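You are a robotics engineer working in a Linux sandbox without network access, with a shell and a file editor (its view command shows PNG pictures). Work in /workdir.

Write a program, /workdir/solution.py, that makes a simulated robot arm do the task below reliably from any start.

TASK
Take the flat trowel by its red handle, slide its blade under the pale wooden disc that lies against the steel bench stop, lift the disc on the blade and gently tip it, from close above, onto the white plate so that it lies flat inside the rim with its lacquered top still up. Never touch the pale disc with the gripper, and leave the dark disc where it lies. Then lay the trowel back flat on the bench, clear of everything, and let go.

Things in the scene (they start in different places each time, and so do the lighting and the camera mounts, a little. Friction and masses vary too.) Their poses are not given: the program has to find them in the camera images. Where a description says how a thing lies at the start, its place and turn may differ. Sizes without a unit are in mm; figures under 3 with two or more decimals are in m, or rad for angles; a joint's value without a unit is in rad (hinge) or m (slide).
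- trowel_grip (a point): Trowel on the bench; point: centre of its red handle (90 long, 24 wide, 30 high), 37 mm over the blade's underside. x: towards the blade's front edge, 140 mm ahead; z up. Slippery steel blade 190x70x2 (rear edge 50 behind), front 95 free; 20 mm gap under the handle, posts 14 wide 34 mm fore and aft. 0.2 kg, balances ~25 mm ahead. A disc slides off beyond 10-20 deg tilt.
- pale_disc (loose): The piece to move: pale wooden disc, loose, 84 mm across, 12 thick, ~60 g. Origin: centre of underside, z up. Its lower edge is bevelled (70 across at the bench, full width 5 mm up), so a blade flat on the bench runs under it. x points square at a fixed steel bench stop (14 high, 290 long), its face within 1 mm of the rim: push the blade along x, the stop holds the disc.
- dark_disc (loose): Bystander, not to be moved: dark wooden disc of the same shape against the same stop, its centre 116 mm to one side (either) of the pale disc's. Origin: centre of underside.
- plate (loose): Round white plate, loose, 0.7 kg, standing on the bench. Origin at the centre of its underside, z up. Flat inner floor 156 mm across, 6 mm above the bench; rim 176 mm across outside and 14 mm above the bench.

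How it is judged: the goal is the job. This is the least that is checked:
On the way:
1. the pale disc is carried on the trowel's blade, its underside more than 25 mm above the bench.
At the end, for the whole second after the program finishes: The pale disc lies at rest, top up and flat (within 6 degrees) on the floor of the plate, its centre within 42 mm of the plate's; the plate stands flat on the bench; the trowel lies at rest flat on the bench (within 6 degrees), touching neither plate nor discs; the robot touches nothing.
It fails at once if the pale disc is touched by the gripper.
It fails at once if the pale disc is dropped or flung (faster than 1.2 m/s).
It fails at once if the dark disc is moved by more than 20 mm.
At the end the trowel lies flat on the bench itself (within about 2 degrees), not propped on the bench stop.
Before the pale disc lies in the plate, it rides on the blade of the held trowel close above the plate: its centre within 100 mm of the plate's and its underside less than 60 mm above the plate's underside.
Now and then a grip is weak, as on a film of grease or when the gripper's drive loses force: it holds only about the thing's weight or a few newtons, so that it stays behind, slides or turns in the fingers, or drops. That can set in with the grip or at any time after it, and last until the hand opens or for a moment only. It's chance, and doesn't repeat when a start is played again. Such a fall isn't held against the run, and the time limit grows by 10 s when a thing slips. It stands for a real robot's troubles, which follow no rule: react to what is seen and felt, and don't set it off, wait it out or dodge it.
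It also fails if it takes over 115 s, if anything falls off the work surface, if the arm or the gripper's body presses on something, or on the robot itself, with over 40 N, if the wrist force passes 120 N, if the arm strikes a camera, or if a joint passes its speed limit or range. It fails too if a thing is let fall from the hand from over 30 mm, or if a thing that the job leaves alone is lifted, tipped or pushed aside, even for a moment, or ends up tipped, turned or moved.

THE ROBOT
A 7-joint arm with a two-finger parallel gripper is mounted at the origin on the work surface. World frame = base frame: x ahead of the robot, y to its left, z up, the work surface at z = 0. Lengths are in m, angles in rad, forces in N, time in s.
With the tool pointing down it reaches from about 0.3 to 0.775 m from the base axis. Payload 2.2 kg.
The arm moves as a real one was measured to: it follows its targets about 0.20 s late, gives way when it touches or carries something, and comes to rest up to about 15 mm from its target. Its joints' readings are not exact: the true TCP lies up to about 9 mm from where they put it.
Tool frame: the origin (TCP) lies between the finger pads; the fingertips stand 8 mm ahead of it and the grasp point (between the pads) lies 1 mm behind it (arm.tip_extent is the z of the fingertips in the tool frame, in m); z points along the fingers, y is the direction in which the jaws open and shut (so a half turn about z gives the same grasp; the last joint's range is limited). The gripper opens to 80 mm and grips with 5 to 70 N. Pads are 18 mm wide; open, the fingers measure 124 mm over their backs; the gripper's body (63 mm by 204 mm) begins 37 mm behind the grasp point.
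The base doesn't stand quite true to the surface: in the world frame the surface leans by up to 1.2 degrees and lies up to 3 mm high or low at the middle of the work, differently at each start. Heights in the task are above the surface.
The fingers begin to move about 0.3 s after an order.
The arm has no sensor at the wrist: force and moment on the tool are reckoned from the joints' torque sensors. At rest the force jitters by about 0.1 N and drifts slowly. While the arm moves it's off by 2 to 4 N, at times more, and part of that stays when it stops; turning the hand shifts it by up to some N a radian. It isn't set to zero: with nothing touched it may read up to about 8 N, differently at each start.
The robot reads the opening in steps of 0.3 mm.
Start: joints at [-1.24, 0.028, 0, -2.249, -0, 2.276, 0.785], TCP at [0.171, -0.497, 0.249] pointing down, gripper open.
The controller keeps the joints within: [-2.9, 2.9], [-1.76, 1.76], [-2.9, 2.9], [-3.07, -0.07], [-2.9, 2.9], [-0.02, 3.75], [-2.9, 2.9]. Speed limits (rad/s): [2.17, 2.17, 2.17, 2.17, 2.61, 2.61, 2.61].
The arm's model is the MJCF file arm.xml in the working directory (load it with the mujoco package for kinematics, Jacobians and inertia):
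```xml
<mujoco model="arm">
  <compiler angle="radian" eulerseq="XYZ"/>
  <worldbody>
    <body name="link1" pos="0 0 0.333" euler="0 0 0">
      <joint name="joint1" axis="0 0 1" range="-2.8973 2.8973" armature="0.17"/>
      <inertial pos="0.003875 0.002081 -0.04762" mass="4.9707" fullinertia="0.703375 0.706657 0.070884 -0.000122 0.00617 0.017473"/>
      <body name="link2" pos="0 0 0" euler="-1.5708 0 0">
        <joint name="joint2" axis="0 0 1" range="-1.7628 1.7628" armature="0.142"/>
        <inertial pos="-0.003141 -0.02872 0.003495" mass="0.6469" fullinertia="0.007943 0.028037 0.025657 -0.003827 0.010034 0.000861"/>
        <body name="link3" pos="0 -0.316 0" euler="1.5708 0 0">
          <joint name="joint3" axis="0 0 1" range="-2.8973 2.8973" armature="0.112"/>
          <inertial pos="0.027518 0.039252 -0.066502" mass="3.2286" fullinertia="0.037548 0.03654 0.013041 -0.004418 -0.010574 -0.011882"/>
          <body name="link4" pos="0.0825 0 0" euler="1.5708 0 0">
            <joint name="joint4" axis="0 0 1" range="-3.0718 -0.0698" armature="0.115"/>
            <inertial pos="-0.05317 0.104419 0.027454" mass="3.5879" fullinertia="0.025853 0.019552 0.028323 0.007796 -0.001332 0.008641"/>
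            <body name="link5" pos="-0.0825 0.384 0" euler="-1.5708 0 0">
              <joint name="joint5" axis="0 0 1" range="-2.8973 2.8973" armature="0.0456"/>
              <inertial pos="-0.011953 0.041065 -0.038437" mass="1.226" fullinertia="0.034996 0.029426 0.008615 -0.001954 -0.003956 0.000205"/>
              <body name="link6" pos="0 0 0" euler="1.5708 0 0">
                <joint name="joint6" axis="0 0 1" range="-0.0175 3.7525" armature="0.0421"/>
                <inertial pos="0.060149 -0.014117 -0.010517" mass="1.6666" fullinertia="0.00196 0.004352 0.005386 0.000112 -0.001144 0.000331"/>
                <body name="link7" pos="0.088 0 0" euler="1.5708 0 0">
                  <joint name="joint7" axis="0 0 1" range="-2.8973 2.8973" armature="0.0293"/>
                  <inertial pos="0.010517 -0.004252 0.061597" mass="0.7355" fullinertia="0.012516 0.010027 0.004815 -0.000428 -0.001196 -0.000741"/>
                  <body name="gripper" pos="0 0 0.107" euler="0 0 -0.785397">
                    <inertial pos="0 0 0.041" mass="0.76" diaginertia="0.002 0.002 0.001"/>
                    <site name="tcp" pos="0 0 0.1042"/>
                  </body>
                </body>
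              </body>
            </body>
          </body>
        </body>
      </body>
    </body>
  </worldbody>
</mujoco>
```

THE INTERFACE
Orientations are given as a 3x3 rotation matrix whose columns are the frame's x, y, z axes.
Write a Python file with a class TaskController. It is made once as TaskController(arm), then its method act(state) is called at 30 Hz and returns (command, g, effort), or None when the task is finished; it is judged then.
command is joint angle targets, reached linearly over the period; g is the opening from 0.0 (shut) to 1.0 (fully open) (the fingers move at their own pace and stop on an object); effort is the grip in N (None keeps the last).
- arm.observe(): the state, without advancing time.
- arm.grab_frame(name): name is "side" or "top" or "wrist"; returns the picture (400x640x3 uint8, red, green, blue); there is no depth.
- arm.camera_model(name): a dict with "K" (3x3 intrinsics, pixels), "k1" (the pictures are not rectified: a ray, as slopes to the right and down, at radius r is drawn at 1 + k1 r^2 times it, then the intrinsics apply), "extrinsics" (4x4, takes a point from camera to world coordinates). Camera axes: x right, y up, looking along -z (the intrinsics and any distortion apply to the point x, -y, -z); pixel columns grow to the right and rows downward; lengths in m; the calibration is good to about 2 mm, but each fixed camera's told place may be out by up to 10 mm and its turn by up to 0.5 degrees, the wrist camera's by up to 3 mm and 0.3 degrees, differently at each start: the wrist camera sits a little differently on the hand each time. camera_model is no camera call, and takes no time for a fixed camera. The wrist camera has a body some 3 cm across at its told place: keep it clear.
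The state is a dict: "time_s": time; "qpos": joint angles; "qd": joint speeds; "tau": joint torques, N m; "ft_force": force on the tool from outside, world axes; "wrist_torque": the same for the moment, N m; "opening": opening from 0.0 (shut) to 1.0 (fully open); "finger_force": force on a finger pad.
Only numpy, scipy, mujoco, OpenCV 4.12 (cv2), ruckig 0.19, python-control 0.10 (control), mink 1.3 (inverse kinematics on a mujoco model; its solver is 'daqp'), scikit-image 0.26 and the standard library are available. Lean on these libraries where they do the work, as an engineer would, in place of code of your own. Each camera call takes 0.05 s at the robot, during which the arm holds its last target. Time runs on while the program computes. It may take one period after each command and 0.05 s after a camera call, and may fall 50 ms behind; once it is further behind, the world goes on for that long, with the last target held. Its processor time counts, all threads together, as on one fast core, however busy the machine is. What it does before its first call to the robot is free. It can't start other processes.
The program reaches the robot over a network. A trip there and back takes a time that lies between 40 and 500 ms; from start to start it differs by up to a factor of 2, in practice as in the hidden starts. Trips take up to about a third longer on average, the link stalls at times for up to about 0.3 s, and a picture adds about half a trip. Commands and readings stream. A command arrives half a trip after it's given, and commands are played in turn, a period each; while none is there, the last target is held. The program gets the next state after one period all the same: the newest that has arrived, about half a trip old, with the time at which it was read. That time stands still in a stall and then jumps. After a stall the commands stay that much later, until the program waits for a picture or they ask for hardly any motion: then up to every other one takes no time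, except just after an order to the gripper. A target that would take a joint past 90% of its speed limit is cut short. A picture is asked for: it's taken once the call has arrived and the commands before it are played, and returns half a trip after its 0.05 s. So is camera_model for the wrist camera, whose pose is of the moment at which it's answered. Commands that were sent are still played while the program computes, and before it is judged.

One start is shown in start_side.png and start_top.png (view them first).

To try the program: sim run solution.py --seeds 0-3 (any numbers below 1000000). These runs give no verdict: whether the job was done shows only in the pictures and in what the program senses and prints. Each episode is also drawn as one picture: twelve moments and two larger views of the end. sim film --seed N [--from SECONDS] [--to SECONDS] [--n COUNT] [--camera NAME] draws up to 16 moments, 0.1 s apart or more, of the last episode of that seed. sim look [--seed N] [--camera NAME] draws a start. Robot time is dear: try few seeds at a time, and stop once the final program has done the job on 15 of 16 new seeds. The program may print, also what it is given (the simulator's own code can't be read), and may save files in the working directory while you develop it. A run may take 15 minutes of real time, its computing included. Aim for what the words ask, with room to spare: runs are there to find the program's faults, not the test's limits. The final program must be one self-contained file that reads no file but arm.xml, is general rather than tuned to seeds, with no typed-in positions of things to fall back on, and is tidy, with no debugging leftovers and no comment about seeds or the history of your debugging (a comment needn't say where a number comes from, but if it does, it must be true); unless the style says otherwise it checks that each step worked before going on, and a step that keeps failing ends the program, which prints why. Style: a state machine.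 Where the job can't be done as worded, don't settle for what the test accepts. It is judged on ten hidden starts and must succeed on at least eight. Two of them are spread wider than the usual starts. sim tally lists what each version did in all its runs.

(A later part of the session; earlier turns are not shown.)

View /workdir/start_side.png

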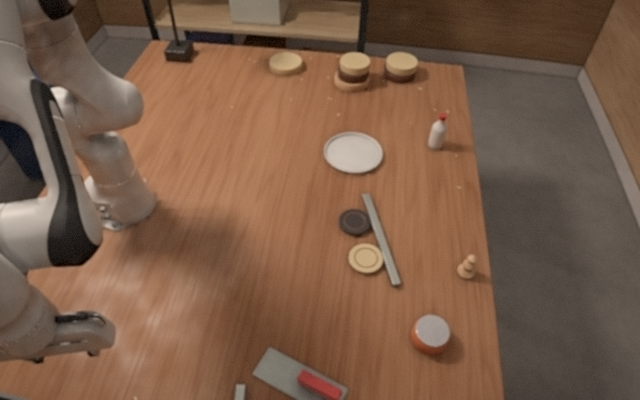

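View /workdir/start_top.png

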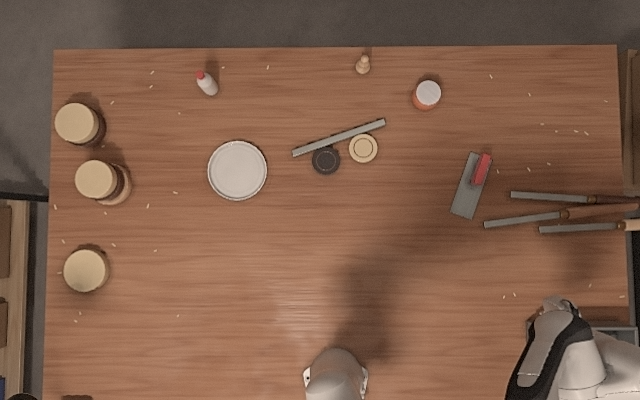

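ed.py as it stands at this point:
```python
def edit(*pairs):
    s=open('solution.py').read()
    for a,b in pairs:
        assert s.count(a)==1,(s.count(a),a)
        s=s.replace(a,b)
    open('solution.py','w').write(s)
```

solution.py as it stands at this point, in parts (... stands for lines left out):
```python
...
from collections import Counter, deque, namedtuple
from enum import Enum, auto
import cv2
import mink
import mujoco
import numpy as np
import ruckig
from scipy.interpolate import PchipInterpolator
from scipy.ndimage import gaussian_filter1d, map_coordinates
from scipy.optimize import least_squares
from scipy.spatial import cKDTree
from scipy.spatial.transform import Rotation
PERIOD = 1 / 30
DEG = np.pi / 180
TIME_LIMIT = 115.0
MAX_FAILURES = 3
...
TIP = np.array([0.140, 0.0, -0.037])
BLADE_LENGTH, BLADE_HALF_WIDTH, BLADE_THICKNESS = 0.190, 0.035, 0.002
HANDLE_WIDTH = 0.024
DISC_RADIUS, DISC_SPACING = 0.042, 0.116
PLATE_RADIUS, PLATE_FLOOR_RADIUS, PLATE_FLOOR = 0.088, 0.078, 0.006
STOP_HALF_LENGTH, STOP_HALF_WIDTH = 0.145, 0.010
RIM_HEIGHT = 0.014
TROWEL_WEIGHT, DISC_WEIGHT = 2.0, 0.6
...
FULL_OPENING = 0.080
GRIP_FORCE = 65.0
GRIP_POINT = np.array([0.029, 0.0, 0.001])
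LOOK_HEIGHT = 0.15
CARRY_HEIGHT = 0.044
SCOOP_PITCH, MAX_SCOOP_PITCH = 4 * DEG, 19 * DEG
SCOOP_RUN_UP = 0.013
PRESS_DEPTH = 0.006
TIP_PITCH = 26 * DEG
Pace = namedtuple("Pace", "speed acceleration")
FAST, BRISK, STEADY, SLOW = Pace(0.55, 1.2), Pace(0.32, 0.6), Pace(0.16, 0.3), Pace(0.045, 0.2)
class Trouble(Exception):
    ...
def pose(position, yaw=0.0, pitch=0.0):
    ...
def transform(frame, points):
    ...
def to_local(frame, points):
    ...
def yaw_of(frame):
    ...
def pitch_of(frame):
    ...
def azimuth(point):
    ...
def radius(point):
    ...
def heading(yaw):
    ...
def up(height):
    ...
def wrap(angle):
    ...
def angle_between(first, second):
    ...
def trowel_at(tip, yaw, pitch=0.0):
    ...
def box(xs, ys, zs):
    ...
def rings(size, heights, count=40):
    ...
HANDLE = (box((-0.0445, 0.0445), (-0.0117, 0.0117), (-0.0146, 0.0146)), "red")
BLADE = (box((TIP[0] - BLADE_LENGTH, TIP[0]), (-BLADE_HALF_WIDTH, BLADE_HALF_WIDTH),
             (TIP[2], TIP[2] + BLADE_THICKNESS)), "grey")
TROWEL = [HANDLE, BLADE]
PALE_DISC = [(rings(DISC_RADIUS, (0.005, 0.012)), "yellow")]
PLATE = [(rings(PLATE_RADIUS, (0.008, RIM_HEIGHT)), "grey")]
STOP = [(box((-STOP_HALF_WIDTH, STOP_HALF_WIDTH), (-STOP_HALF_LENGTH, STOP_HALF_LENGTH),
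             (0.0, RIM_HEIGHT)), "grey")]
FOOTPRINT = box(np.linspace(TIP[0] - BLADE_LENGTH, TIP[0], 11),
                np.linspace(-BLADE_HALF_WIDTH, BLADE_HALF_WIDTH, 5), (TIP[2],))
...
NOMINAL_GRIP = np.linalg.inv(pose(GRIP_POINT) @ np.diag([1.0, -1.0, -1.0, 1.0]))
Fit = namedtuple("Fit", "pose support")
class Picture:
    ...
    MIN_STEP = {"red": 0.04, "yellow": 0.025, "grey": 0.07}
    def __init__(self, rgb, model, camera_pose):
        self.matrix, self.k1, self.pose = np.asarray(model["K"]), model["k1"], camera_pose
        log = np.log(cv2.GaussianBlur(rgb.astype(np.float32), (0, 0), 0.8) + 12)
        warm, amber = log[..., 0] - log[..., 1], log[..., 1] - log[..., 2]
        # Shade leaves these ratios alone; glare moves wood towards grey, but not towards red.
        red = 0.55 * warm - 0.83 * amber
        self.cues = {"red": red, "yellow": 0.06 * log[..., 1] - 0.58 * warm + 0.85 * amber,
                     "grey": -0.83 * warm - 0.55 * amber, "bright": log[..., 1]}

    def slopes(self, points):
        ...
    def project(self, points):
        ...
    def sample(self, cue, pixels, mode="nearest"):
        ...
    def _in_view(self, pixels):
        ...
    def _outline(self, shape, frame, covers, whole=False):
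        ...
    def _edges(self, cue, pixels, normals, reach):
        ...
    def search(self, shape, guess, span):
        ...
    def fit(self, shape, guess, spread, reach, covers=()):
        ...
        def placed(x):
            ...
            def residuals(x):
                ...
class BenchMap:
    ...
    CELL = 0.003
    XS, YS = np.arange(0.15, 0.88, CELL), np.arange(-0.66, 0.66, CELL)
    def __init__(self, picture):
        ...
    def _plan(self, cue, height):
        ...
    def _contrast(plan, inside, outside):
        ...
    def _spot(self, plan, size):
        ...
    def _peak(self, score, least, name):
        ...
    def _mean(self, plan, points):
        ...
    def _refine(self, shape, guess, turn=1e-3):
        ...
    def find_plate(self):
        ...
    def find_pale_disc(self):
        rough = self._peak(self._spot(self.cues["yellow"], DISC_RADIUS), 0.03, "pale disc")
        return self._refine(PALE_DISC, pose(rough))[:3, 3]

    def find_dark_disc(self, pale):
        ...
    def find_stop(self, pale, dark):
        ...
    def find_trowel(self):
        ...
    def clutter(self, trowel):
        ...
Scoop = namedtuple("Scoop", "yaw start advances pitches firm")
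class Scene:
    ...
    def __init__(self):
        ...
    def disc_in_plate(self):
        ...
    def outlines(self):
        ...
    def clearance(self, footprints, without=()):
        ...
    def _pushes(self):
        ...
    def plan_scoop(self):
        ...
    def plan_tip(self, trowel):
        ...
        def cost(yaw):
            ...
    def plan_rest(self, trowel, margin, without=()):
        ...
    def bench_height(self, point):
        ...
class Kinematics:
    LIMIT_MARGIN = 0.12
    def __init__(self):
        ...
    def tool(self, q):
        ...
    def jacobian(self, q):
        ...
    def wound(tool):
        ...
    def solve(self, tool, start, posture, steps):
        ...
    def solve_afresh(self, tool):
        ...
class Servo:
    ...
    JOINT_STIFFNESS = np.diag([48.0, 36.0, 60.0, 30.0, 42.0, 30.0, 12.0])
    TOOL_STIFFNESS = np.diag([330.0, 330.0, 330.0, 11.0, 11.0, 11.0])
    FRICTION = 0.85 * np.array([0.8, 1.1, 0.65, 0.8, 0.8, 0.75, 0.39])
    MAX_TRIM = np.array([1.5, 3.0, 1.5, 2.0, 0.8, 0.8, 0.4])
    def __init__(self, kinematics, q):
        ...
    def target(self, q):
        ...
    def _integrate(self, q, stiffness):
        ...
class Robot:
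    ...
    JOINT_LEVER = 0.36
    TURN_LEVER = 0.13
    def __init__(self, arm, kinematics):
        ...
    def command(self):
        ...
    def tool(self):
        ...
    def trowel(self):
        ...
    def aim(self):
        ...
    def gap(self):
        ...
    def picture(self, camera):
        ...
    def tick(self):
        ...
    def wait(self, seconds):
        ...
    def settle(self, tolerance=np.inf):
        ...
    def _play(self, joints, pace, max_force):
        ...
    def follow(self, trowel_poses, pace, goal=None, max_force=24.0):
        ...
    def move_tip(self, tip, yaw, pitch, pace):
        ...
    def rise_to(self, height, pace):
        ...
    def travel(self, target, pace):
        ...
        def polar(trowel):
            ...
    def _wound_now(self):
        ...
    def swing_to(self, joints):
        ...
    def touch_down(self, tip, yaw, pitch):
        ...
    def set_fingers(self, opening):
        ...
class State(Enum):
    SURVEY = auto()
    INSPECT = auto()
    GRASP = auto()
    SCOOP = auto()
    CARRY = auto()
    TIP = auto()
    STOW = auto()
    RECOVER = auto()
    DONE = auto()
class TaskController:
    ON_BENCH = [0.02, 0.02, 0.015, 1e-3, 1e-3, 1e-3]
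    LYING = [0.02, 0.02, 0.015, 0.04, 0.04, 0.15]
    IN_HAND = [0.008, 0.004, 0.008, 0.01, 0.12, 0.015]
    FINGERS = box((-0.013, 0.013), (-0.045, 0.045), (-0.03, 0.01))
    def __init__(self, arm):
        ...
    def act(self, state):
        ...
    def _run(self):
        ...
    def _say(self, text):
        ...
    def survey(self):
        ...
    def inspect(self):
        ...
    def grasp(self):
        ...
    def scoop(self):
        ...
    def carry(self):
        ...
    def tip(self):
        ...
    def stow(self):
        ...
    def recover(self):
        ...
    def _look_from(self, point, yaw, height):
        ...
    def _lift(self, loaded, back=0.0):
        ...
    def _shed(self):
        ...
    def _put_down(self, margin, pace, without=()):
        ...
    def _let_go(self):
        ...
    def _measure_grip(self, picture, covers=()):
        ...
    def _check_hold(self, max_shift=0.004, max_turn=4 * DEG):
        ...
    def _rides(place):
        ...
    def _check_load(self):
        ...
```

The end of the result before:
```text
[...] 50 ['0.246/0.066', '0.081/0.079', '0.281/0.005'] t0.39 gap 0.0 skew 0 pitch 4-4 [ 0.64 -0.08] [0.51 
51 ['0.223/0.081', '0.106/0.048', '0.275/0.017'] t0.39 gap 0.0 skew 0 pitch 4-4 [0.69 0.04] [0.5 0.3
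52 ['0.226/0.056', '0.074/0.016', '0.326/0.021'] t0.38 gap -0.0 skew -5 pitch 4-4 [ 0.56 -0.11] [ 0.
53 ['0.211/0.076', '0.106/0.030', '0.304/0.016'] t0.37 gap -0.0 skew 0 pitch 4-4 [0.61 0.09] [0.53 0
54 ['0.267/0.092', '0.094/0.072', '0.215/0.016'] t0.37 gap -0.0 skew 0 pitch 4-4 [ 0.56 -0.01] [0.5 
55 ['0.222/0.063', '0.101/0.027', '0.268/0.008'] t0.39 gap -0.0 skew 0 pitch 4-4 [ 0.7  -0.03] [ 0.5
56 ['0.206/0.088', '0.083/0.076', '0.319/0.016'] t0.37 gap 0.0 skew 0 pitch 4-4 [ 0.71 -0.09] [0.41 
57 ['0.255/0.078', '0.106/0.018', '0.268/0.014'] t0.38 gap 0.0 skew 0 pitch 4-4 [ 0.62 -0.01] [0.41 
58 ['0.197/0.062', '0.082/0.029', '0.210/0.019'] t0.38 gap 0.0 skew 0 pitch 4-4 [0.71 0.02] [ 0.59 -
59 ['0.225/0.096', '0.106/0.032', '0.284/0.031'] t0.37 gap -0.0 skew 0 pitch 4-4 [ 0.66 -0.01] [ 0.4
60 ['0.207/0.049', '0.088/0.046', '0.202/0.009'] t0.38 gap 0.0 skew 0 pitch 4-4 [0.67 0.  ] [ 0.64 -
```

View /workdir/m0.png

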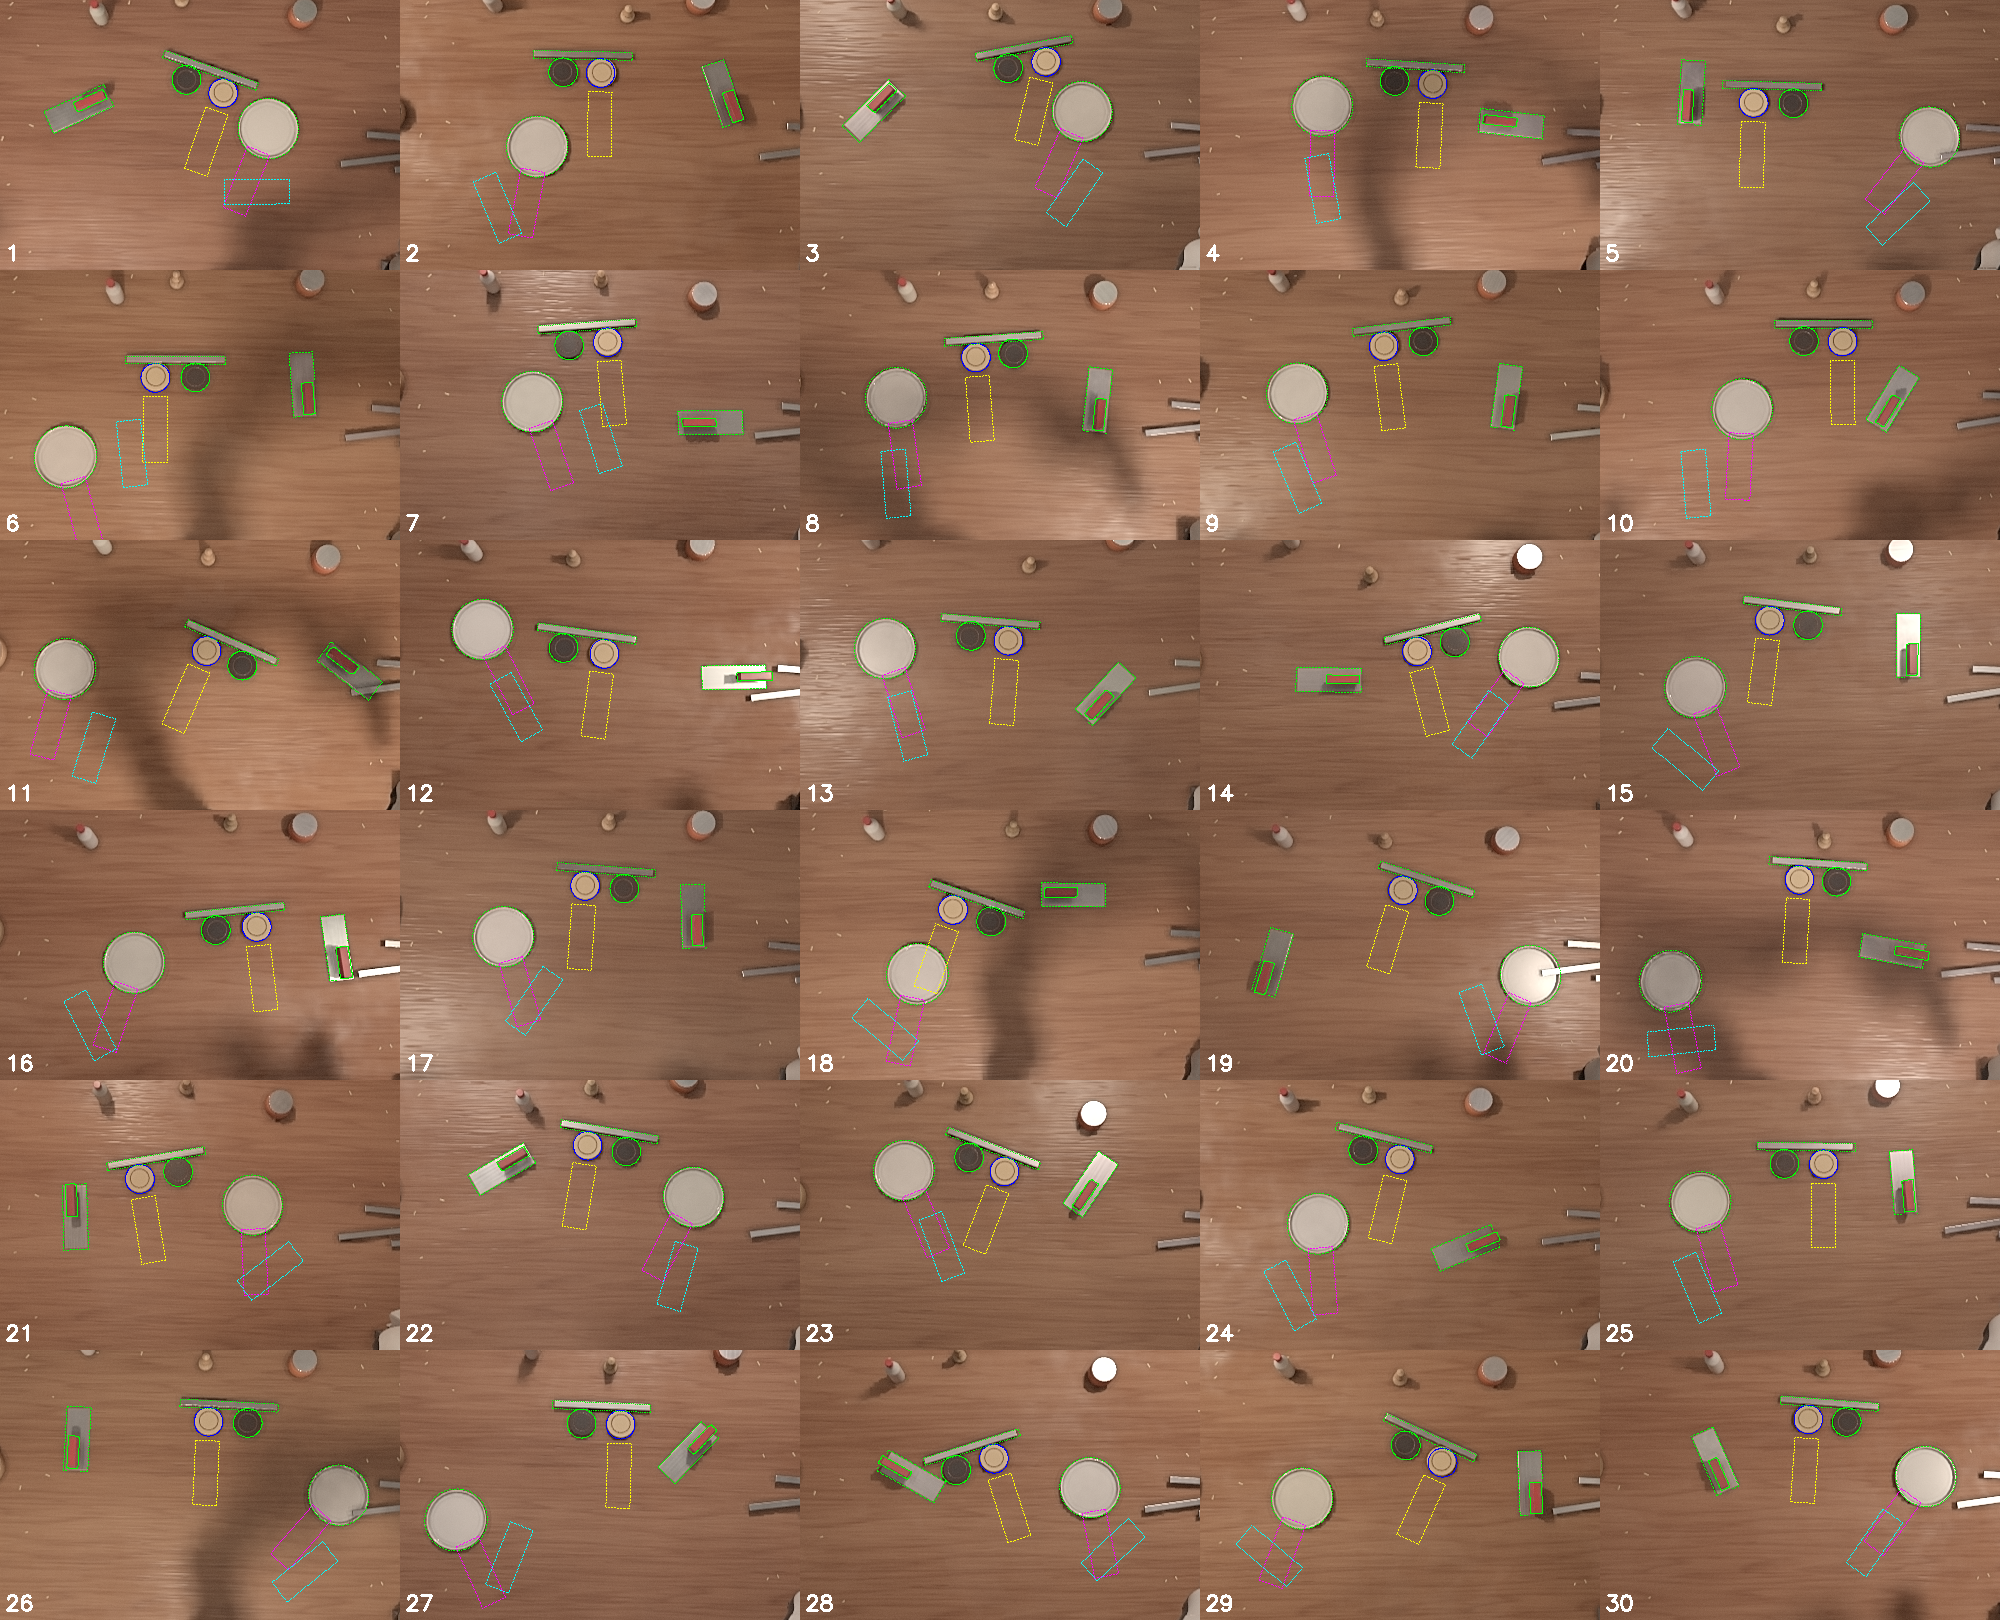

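```bash
cd /workdir; python - <<'E'
from ed import edit
edit(('''        rough = self._peak(self._spot(self.cues["yellow"], DISC_RADIUS), 0.03, "pale disc")''','''        # Less warm than the bench, yet more amber than anything grey.
        pale = np.maximum(np.minimum(-self.cues["warm"], self.cues["amber"] + 0.13), 0.0)
        rough = self._peak(self._spot(pale, DISC_RADIUS), 0.03, "pale disc")'''),
('''"bright": log[..., 1]}''','''"bright": log[..., 1],
                     "warm": warm, "amber": amber}'''))
E
python t_top.py | awk '{printf "%s %s %s | ", $1,$3,$5}'
cat > hooks.py <<'E'


# ---- development hooks
import pickle as _pk, time as _tm, os as _os
_Base=TaskController; _ofit=Picture.fit; _oinit=Picture.__init__; _D=dict(pics=[],fits=[],log=[],ev=[]); _me=[]
def _init(s,rgb,model,cp):
    _oinit(s,rgb,model,cp); s.idx=len(_D['pics']); r=_me[0].robot
    _D['pics'].append(dict(rgb=rgb,model=model,pose=cp,t=r.state['time_s'],tool=r.tool(),grip=r.grip.copy(),hold=r.holding))
def _fit(s,shape,guess,spread,reach,covers=()):
    f=_ofit(s,shape,guess,spread,reach,covers); _D['fits'].append((s.idx,shape,guess,f.pose,f.support,list(covers))); return f
Picture.__init__=_init; Picture.fit=_fit
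class TaskController(_Base):
    def __init__(s,arm):
        _me.append(s); super().__init__(arm)
    def _say(s,t):
        _D['ev'].append((s.robot.state['time_s'],t)); super()._say(t)
    def act(s,st):
        try: c=super().act(st)
        except Exception:
            s.dump(); raise
        r=s.robot; _D['log'].append(dict(st=r.state,ref=r.servo.reference.copy(),grip=r.grip.copy(),trim=r.servo.trim.copy(),cmd=None if c is None else c[0],free=r.servo.free))
        if c is None or (st['time_s']>112 and len(_D['log'])%30==0): s.dump()
        return c
    def dump(s):
        if not hasattr(s,'fn'): s.fn='d/run_%d.pkl'%(_tm.time()*1e3%1e10); print(s.fn,'lag %.2f'%s.robot.servo.lag)
        sc=s.scene; _D['scene']=dict(plate=sc.plate,pale=sc.pale,dark=sc.dark,stop=sc.stop,trowel=sc.trowel)
        _pk.dump(_D,open(s.fn,'wb'))
E
cat > dev.sh <<'E'
cat solution.py hooks.py $2 > dev.py; sim run dev.py --seeds $1
E
cat > show.py <<'E'
import pickle,sys,glob,os,numpy as np,cv2,solution as S
import matplotlib; matplotlib.use('Agg'); import matplotlib.pyplot as plt
np.set_printoptions(precision=1,suppress=True,linewidth=170)
fn=sys.argv[1] if len(sys.argv)>1 else max(glob.glob('d/run_*'),key=os.path.getmtime)
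D=pickle.load(open(fn,'rb')); ims=[]
for i,p in enumerate(D['pics']):
    im=p['rgb'][...,::-1].copy(); pic=S.Picture(p['rgb'],p['model'],p['pose'])
    for idx,shape,guess,T,sup,cov in D['fits']:
        if idx!=i: continue
        name={'red':'trowel','yellow':'disc','grey':'grey'}[shape[0][1]]
        if sup[0]>.3:
          for cue,pts,pix,n in pic._outline(shape,T,cov):
            for x in pix: cv2.circle(im,tuple(np.int32(x.round())),1,(0,255,0) if name!='disc' else (255,0,0),-1)
        if p['pose'][2,3]>1: continue
        if p['hold']:
            L=np.linalg.inv(p['tool']@S.NOMINAL_GRIP)@T
            if sup[0]>.3: print(i,'t%.1f'%p['t'],name,'in hand',L[:3,3]*1e3,np.degrees(S.Rotation.from_matrix(L[:3,:3]).as_rotvec()),np.round(sup,2).tolist())
        else: print(i,'t%.1f'%p['t'],name,T[:3,3]*1e3,np.degrees(S.Rotation.from_matrix(T[:3,:3]).as_euler('ZYX')),np.round(sup,2).tolist())
    ims.append(cv2.putText(im,'%d t%.1f'%(i,p['t']),(5,20),0,.7,(255,255,255),2))
ims=[cv2.resize(i,(480,300),interpolation=cv2.INTER_AREA) for i in ims]
while len(ims)%4: ims.append(ims[0]*0)
cv2.imwrite('m.png',np.vstack([np.hstack(ims[i:i+4]) for i in range(0,len(ims),4)]))
K=S.Kinematics(); L=D['log']; t=np.array([l['st']['time_s'] for l in L])
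A=[K.tool(l['st']['qpos'])@l['grip'] for l in L]; B=[K.tool(l['ref'])@l['grip'] for l in L]
fig,a=plt.subplots(5,1,figsize=(18,13),sharex=True)
for X in (A,B): a[0].plot(t,[S.transform(x,S.TIP)[2]*1e3 for x in X]); a[1].plot(t,[np.degrees(S.pitch_of(x)) for x in X])
a[0].set_ylim(-25,65)
a[2].plot(t,[1e3*(S.to_local(y,S.transform(x,S.TIP))-S.TIP)[:2] for x,y in zip(A,B)]); a[2].set_ylim(-20,20)
a[3].plot(t,[l['st']['ft_force'] for l in L]); a[4].plot(t,[(l['st']['opening']*80,l['st']['finger_force']) for l in L])
for tt,e in D['ev']: a[0].text(tt,55,e[:14]); [x.axvline(tt,c='k',lw=.5) for x in a]
[x.grid() for x in a]; plt.tight_layout(); plt.savefig('p.png')
E
echo; sh dev.sh 1; python show.py
```

```text
0 '0.087/0.041', t0.40 | 1 '0.110/0.024', t0.39 | 2 '0.094/0.030', t0.38 | 3 '0.108/0.020', t0.36 | 4 '0.111/0.035', t0.37 | 5 '0.112/0.021', t0.37 | 6 '0.093/0.029', t0.39 | 7 '0.098/0.039', t0.40 | 8 '0.112/0.031', t0.38 | 9 '0.104/0.030', t0.38 | 10 '0.116/0.090', t0.36 | 11 '0.090/0.062', t0.36 | 12 '0.100/0.032', t0.37 | 13 '0.110/0.027', t0.34 | 14 '0.104/0.056', t0.37 | 15 '0.108/0.051', t0.37 | 16 '0.095/0.067', t0.38 | 17 '0.097/0.023', t0.37 | 18 '0.107/0.044', t0.34 | 19 '0.104/0.035', t0.35 | 20 '0.112/0.040', t0.35 | 21 '0.086/0.011', t0.34 | 22 '0.110/0.024', t0.34 | 23 '0.096/0.059', t0.34 | 24 '0.097/0.018', t0.35 | 25 '0.098/0.055', t0.35 | 26 '0.097/0.053', t0.35 | 27 '0.099/0.051', t0.35 | 28 '0.094/0.046', t0.35 | 29 '0.100/0.025', t0.34 | 30 '0.103/0.067', t0.34 | 31 '0.111/0.082', t0.34 | 32 '0.110/0.041', t0.34 | 33 '0.095/0.035', t0.33 | 34 '0.109/0.103', t0.34 | 35 '0.110/0.037', t0.34 | 36 '0.079/0.018', t0.35 | 37 '0.084/0.027', t0.35 | 38 '0.101/0.034', t0.35 | 39 '0.101/0.031', t0.35 | 40 '0.122/0.037', t0.35 | 41 '0.065/0.053', t0.35 | 42 '0.082/0.046', t0.35 | 43 '0.116/0.025', t0.34 | 44 '0.107/0.017', t0.35 | 45 '0.114/0.047', t0.34 | 46 '0.106/0.033', t0.33 | 47 '0.115/0.026', t0.34 | 48 '0.105/0.028', t0.35 | 49 '0.105/0.054', t0.35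 | 50 '0.102/0.100', the | 51 '0.120/0.043', t0.35 | 52 '0.087/0.035', t0.36 | 53 '0.117/0.032', t0.34 | 54 '0.102/0.074', t0.33 | 55 '0.120/0.033', t0.33 | 56 '0.108/0.072', t0.35 | 57 '0.104/0.033', t0.34 | 58 '0.107/0.031', t0.34 | 59 '0.102/0.026', t0.36 | 60 '0.105/0.051', t0.38 | 
seed 1: stopped at 115.01 s: out of time (115.01 s, 3.12 s of it while the program computed)
  peaks (forces smoothed over 0.04 s; joint_speed as a share of its limit): {'wrist_N': 11.64, 'joint_speed': 0.58}
  printed:
       0.1 s  SURVEY
       0.6 s  INSPECT
       5.6 s  GRASP
      14.8 s  SCOOP
      28.6 s  CARRY
      31.5 s  TIP
      39.9 s  TIP failed: the trowel slipped by 0 mm and 5 degrees
      39.9 s  RECOVER
      46.9 s  SURVEY
      48.9 s  INSPECT
      52.1 s  GRASP
      60.6 s  STOW
      66.2 s  SURVEY
      68.2 s  INSPECT
      68.2 s  GRASP
      77.1 s  STOW
      82.2 s  SURVEY
      84.2 s  INSPECT
      84.2 s  GRASP
      93.0 s  STOW
      98.1 s  SURVEY
     100.1 s  INSPECT
     100.1 s  GRASP
     109.1 s  STOW
    d/run_9225217444.pkl lag 0.47
     114.4 s  SURVEY
seed 1 drawn, picture: /workdir/pics/film_2_1.png
1 run
1 t3.6 grey [ 532.5 -226.6    6.6] [-0.  0. -0.] [1.0]
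2 t5.6 disc [639.  -92.4  10.7] [ 0.  0. -0.] [1.0]
3 t8.6 trowel [604.4 294.3  42.6] [116.3   0.2  -0.4] [0.98, 1.0]
4 t13.0 trowel in hand [1.2 1.2 1. ] [-0.3 -0.1  0.2] [0.82, 0.68]
5 t14.8 trowel in hand [1.3 1.2 1.3] [-0.5 -0.   0.3] [0.82, 0.68]
6 t19.5 trowel in hand [0.8 1.  0.6] [-0.4 -0.4  0.3] [0.88, 0.7]
7 t25.6 disc in hand [100.5  -3.  -32.7] [-0.4 -0.4  0.3] [1.0]
7 t25.6 trowel in hand [ 0.5  0.6 -1.1] [-0.5 -3.2  0.8] [0.98, 0.59]
8 t28.6 disc in hand [ 99.6  -2.9 -33.9] [-0.6 -3.   0.8] [1.0]
8 t28.6 trowel in hand [ 0.5  0.5 -1.2] [-0.5 -3.2  0.9] [0.95, 0.54]
9 t31.5 disc in hand [ 99.4  -2.9 -34.5] [-0.6 -2.9  0.9] [1.0]
9 t31.5 trowel in hand [ 0.8  0.6 -1.5] [-0.3 -5.   0.8] [0.95, 0.46]
10 t39.9 trowel in hand [0.7 0.9 0.4] [-0.3 -0.4  0.3] [0.9, 0.7]
11 t40.9 trowel in hand [0.6 0.9 0.3] [-0.3 -0.5  0.3] [0.88, 0.7]
13 t52.1 disc [ 565.9 -250.    14.1] [0. 0. 0.] [1.0]
14 t54.3 trowel [ 299.  -205.2   46.1] [-34.1  -0.5  -0.9] [0.97, 1.0]
15 t58.5 trowel in hand [-3.8  0.9 -1. ] [-0.6 -0.7  0.2] [0.91, 0.69]
16 t60.6 trowel in hand [-3.8  0.9 -1. ] [-0.7 -0.6  0.2] [0.93, 0.71]
18 t70.9 trowel [ 298.  -205.1   45.6] [-57.   -0.7  -0.7] [0.94, 1.0]
19 t75.1 trowel in hand [-4.1  0.9 -1.3] [-0.3 -1.   0. ] [0.87, 0.69]
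20 t77.1 trowel in hand [-4.   0.9 -1.1] [-0.3 -0.7  0.1] [0.84, 0.69]
22 t86.8 trowel [ 297.3 -205.5   45.5] [-57.2  -0.8  -0.7] [0.98, 1.0]
23 t90.9 trowel in hand [-4.1  0.9 -1.4] [-0.3 -0.9  0. ] [0.87, 0.69]
24 t93.0 trowel in hand [-4.1  0.9 -1.4] [-0.3 -0.7  0. ] [0.85, 0.69]
26 t102.8 trowel [ 296.8 -206.    45.7] [-57.4  -0.6  -0.7] [0.95, 1.0]
27 t107.0 trowel in hand [-4.5  0.9 -1.3] [-0.3 -0.9 -0. ] [0.89, 0.7]
28 t109.1 trowel in hand [-4.4  0.9 -1.1] [-0.4 -0.7 -0. ] [0.84, 0.7]
```

View /workdir/m.png

View /workdir/p.png

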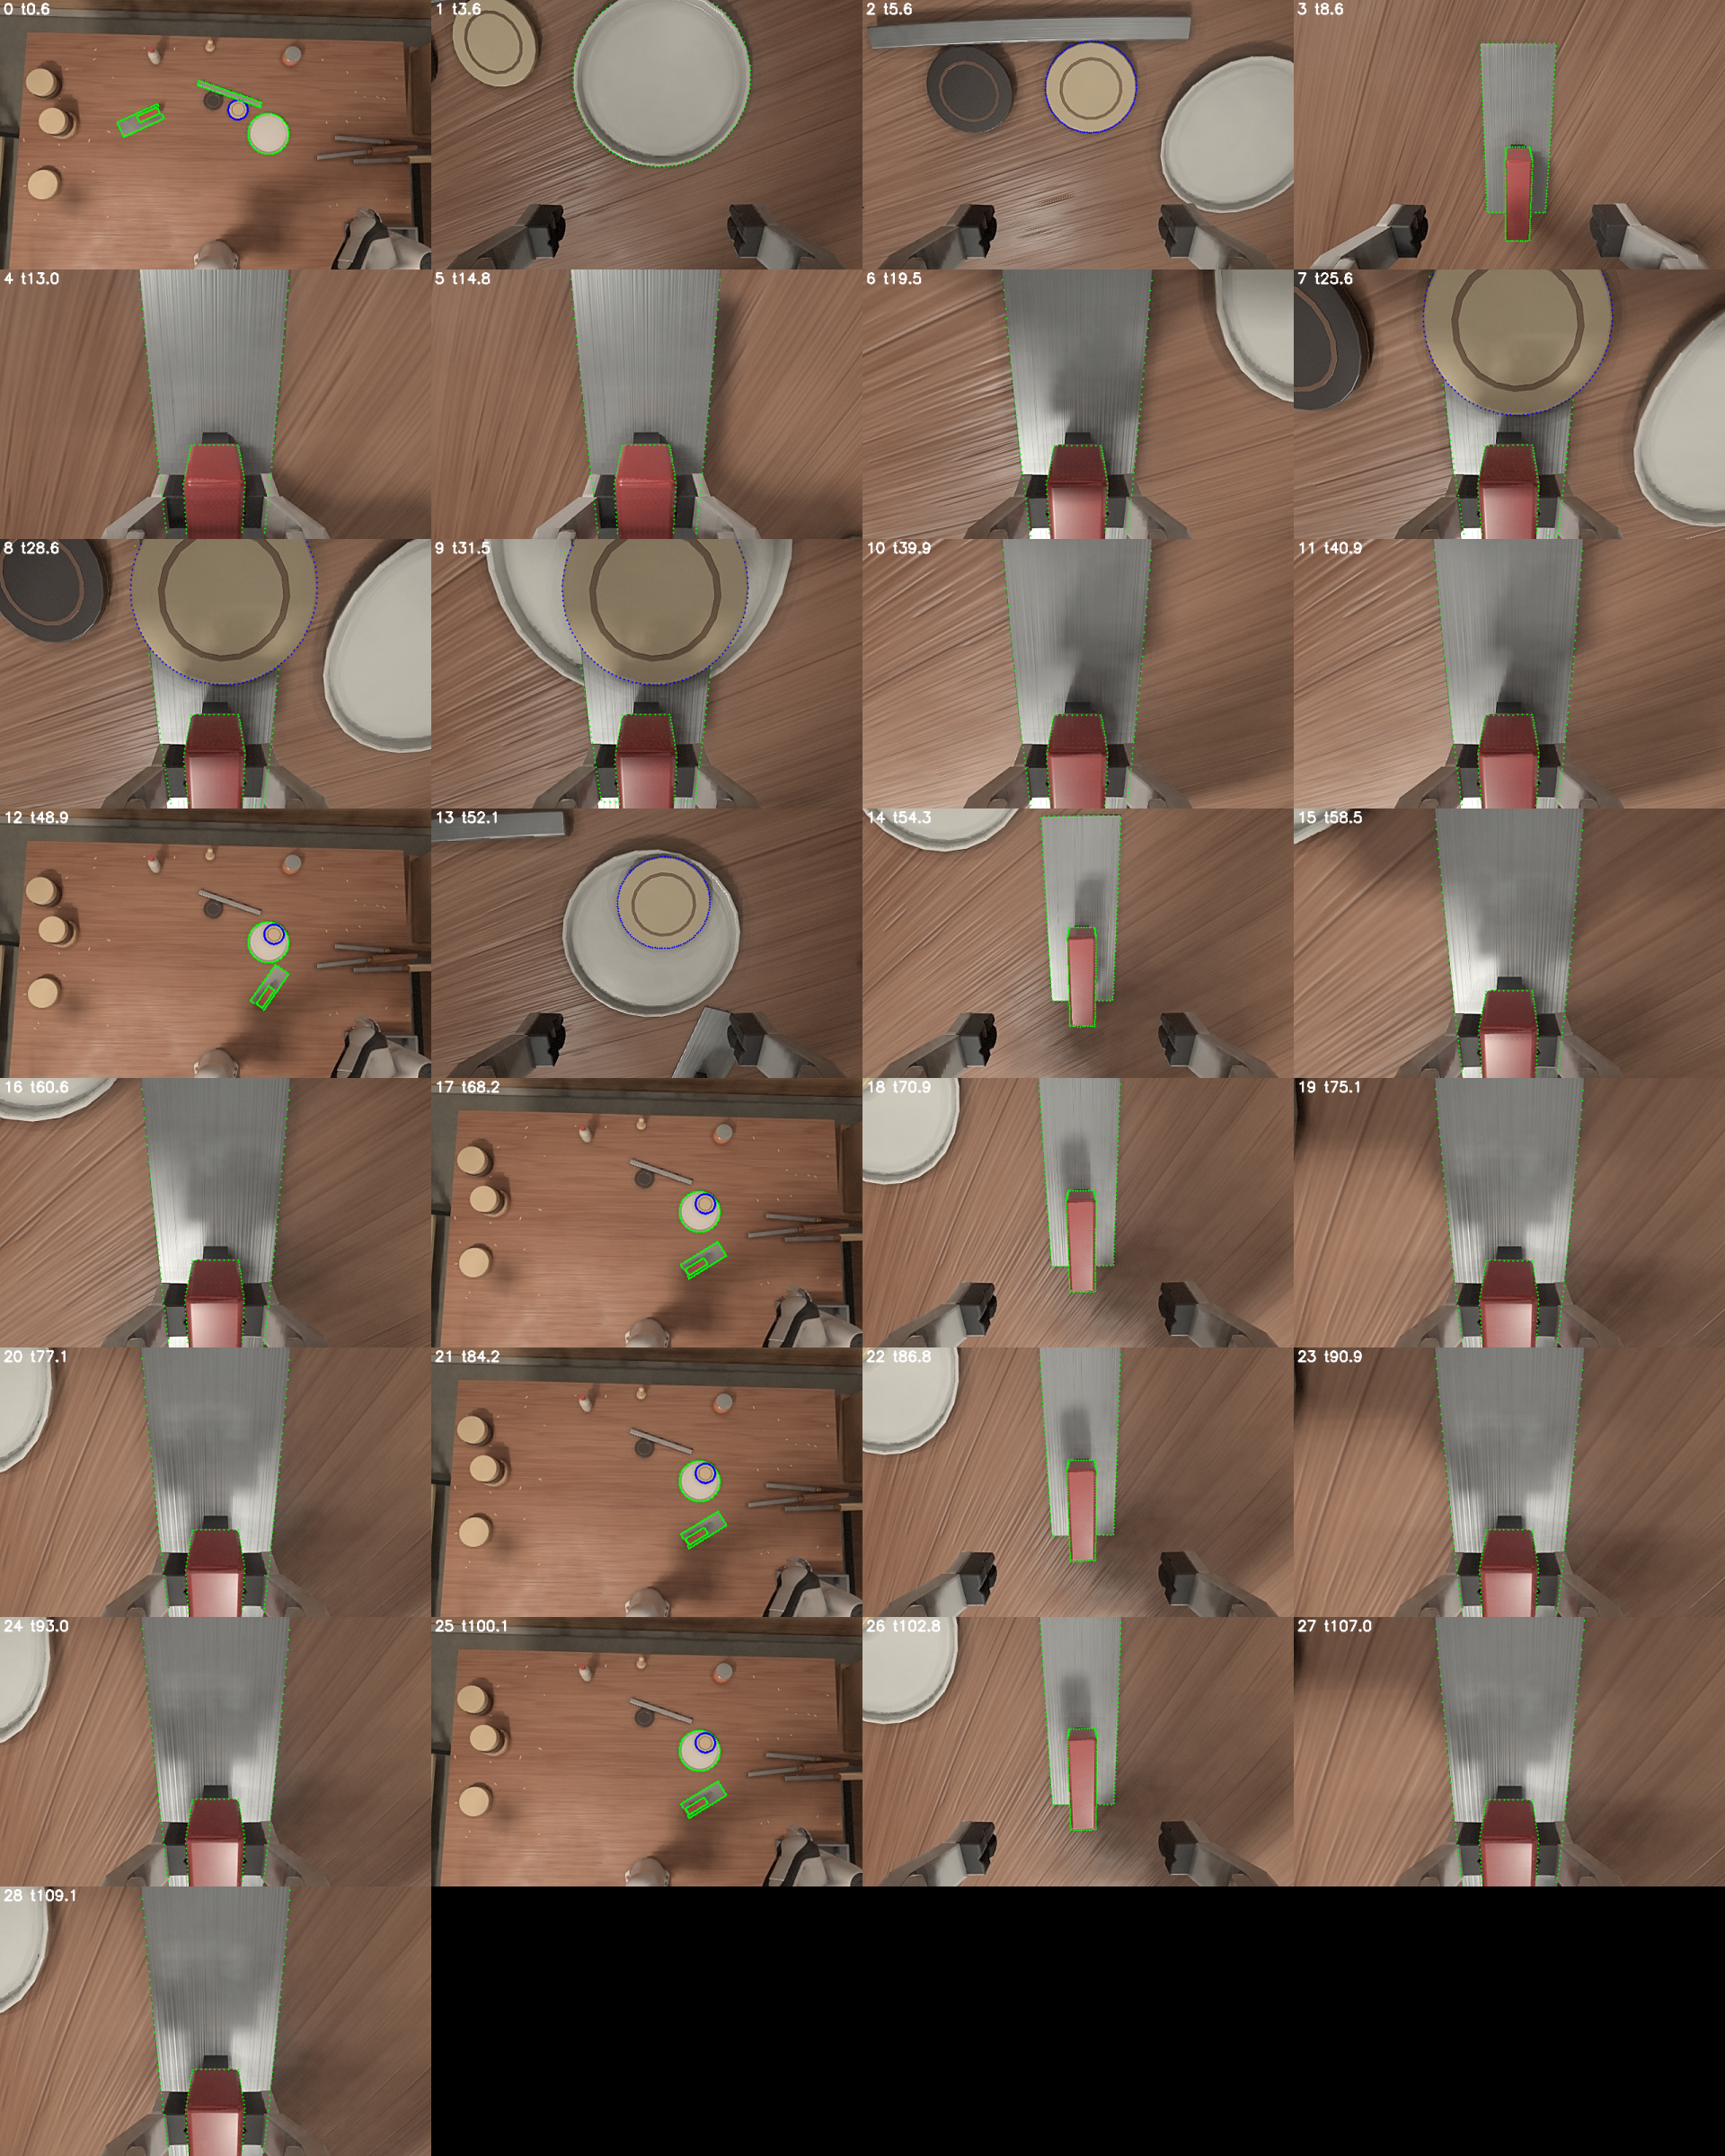

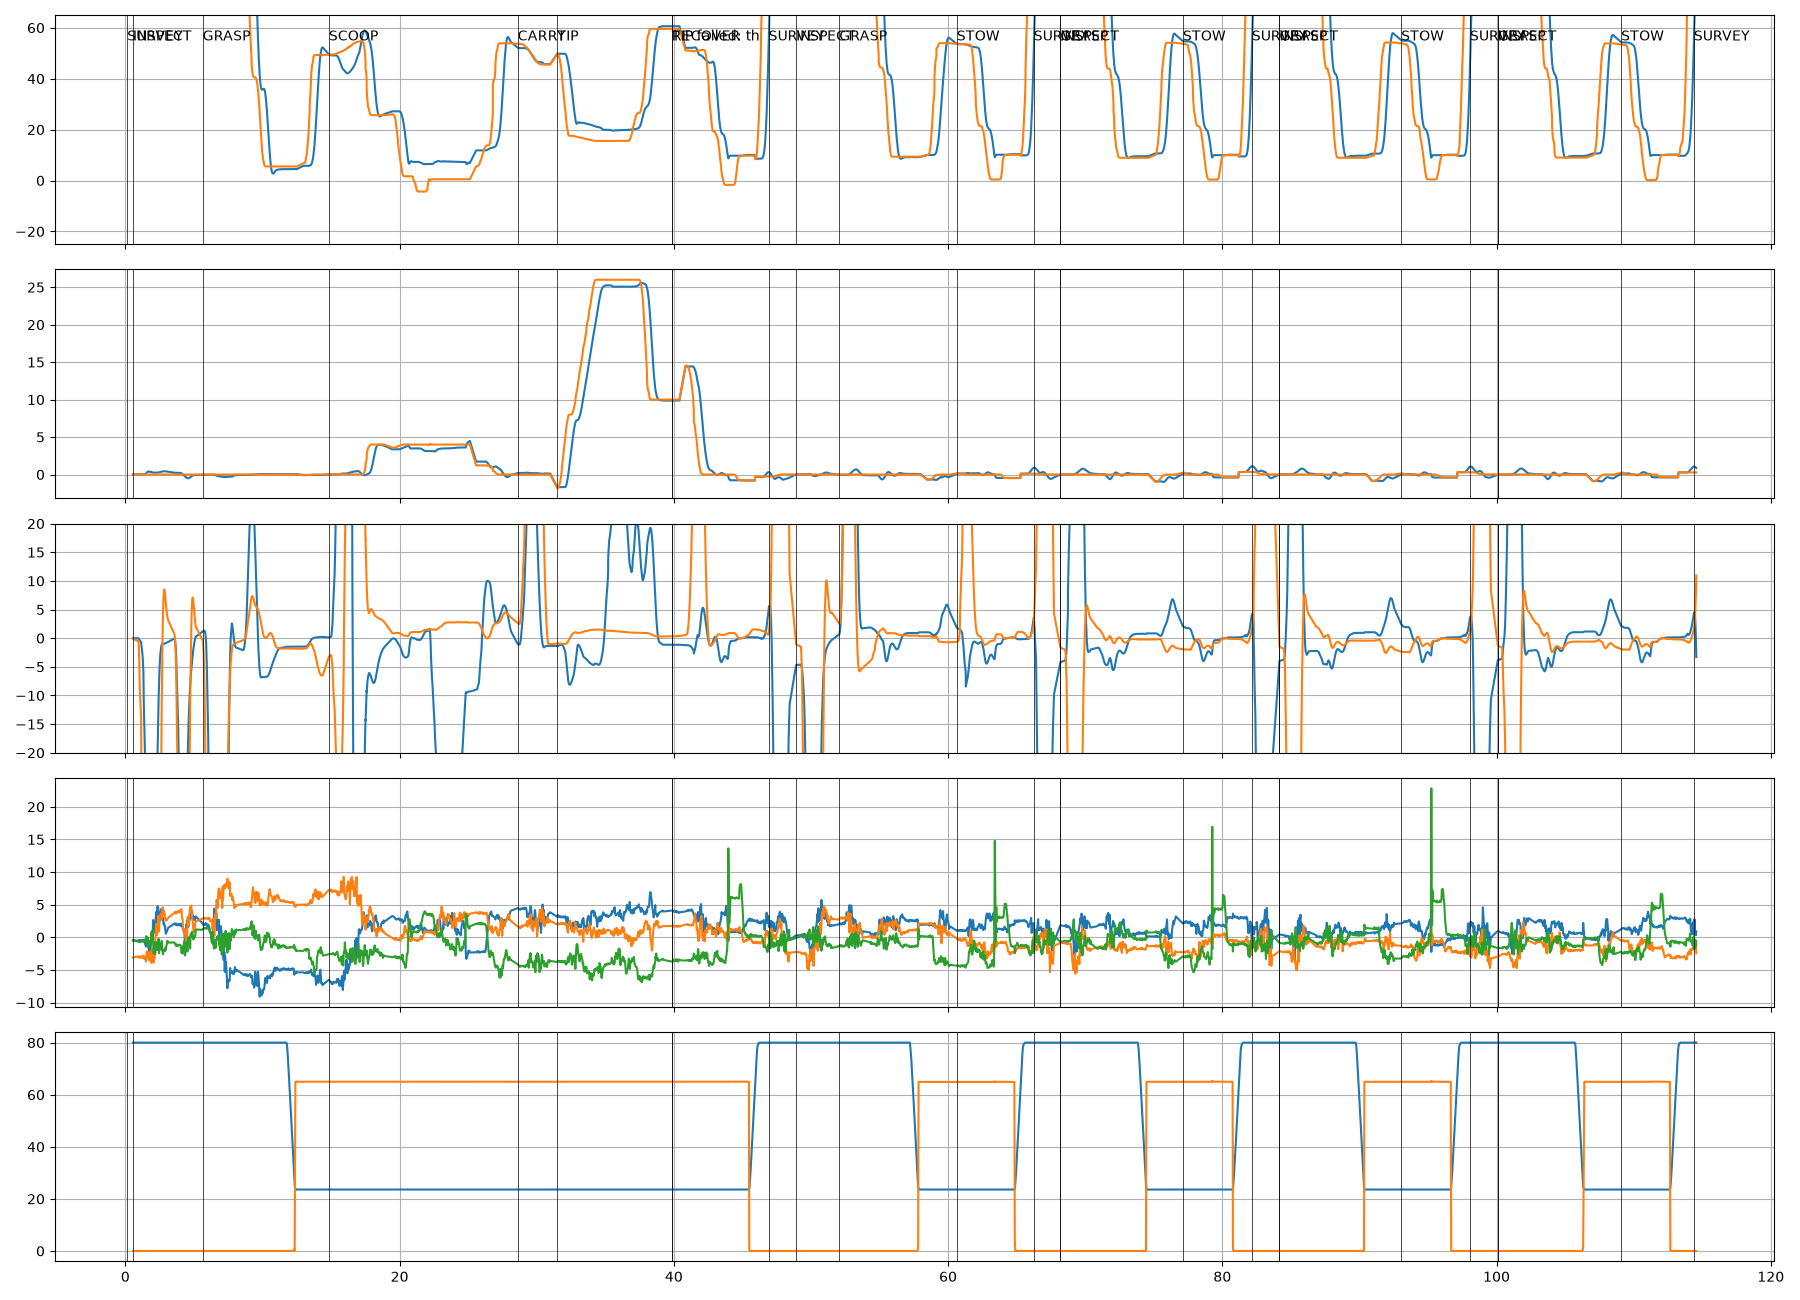

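```bash
cd /workdir; sim film --seed 1 --from 32.5 --to 38.5 --n 16 --camera wrist; sim film --seed 1 --from 32.5 --to 38.5 --n 12 --camera side
```

```text
picture: /workdir/pics/part_0_1.png
picture: /workdir/pics/part_1_1.png
```

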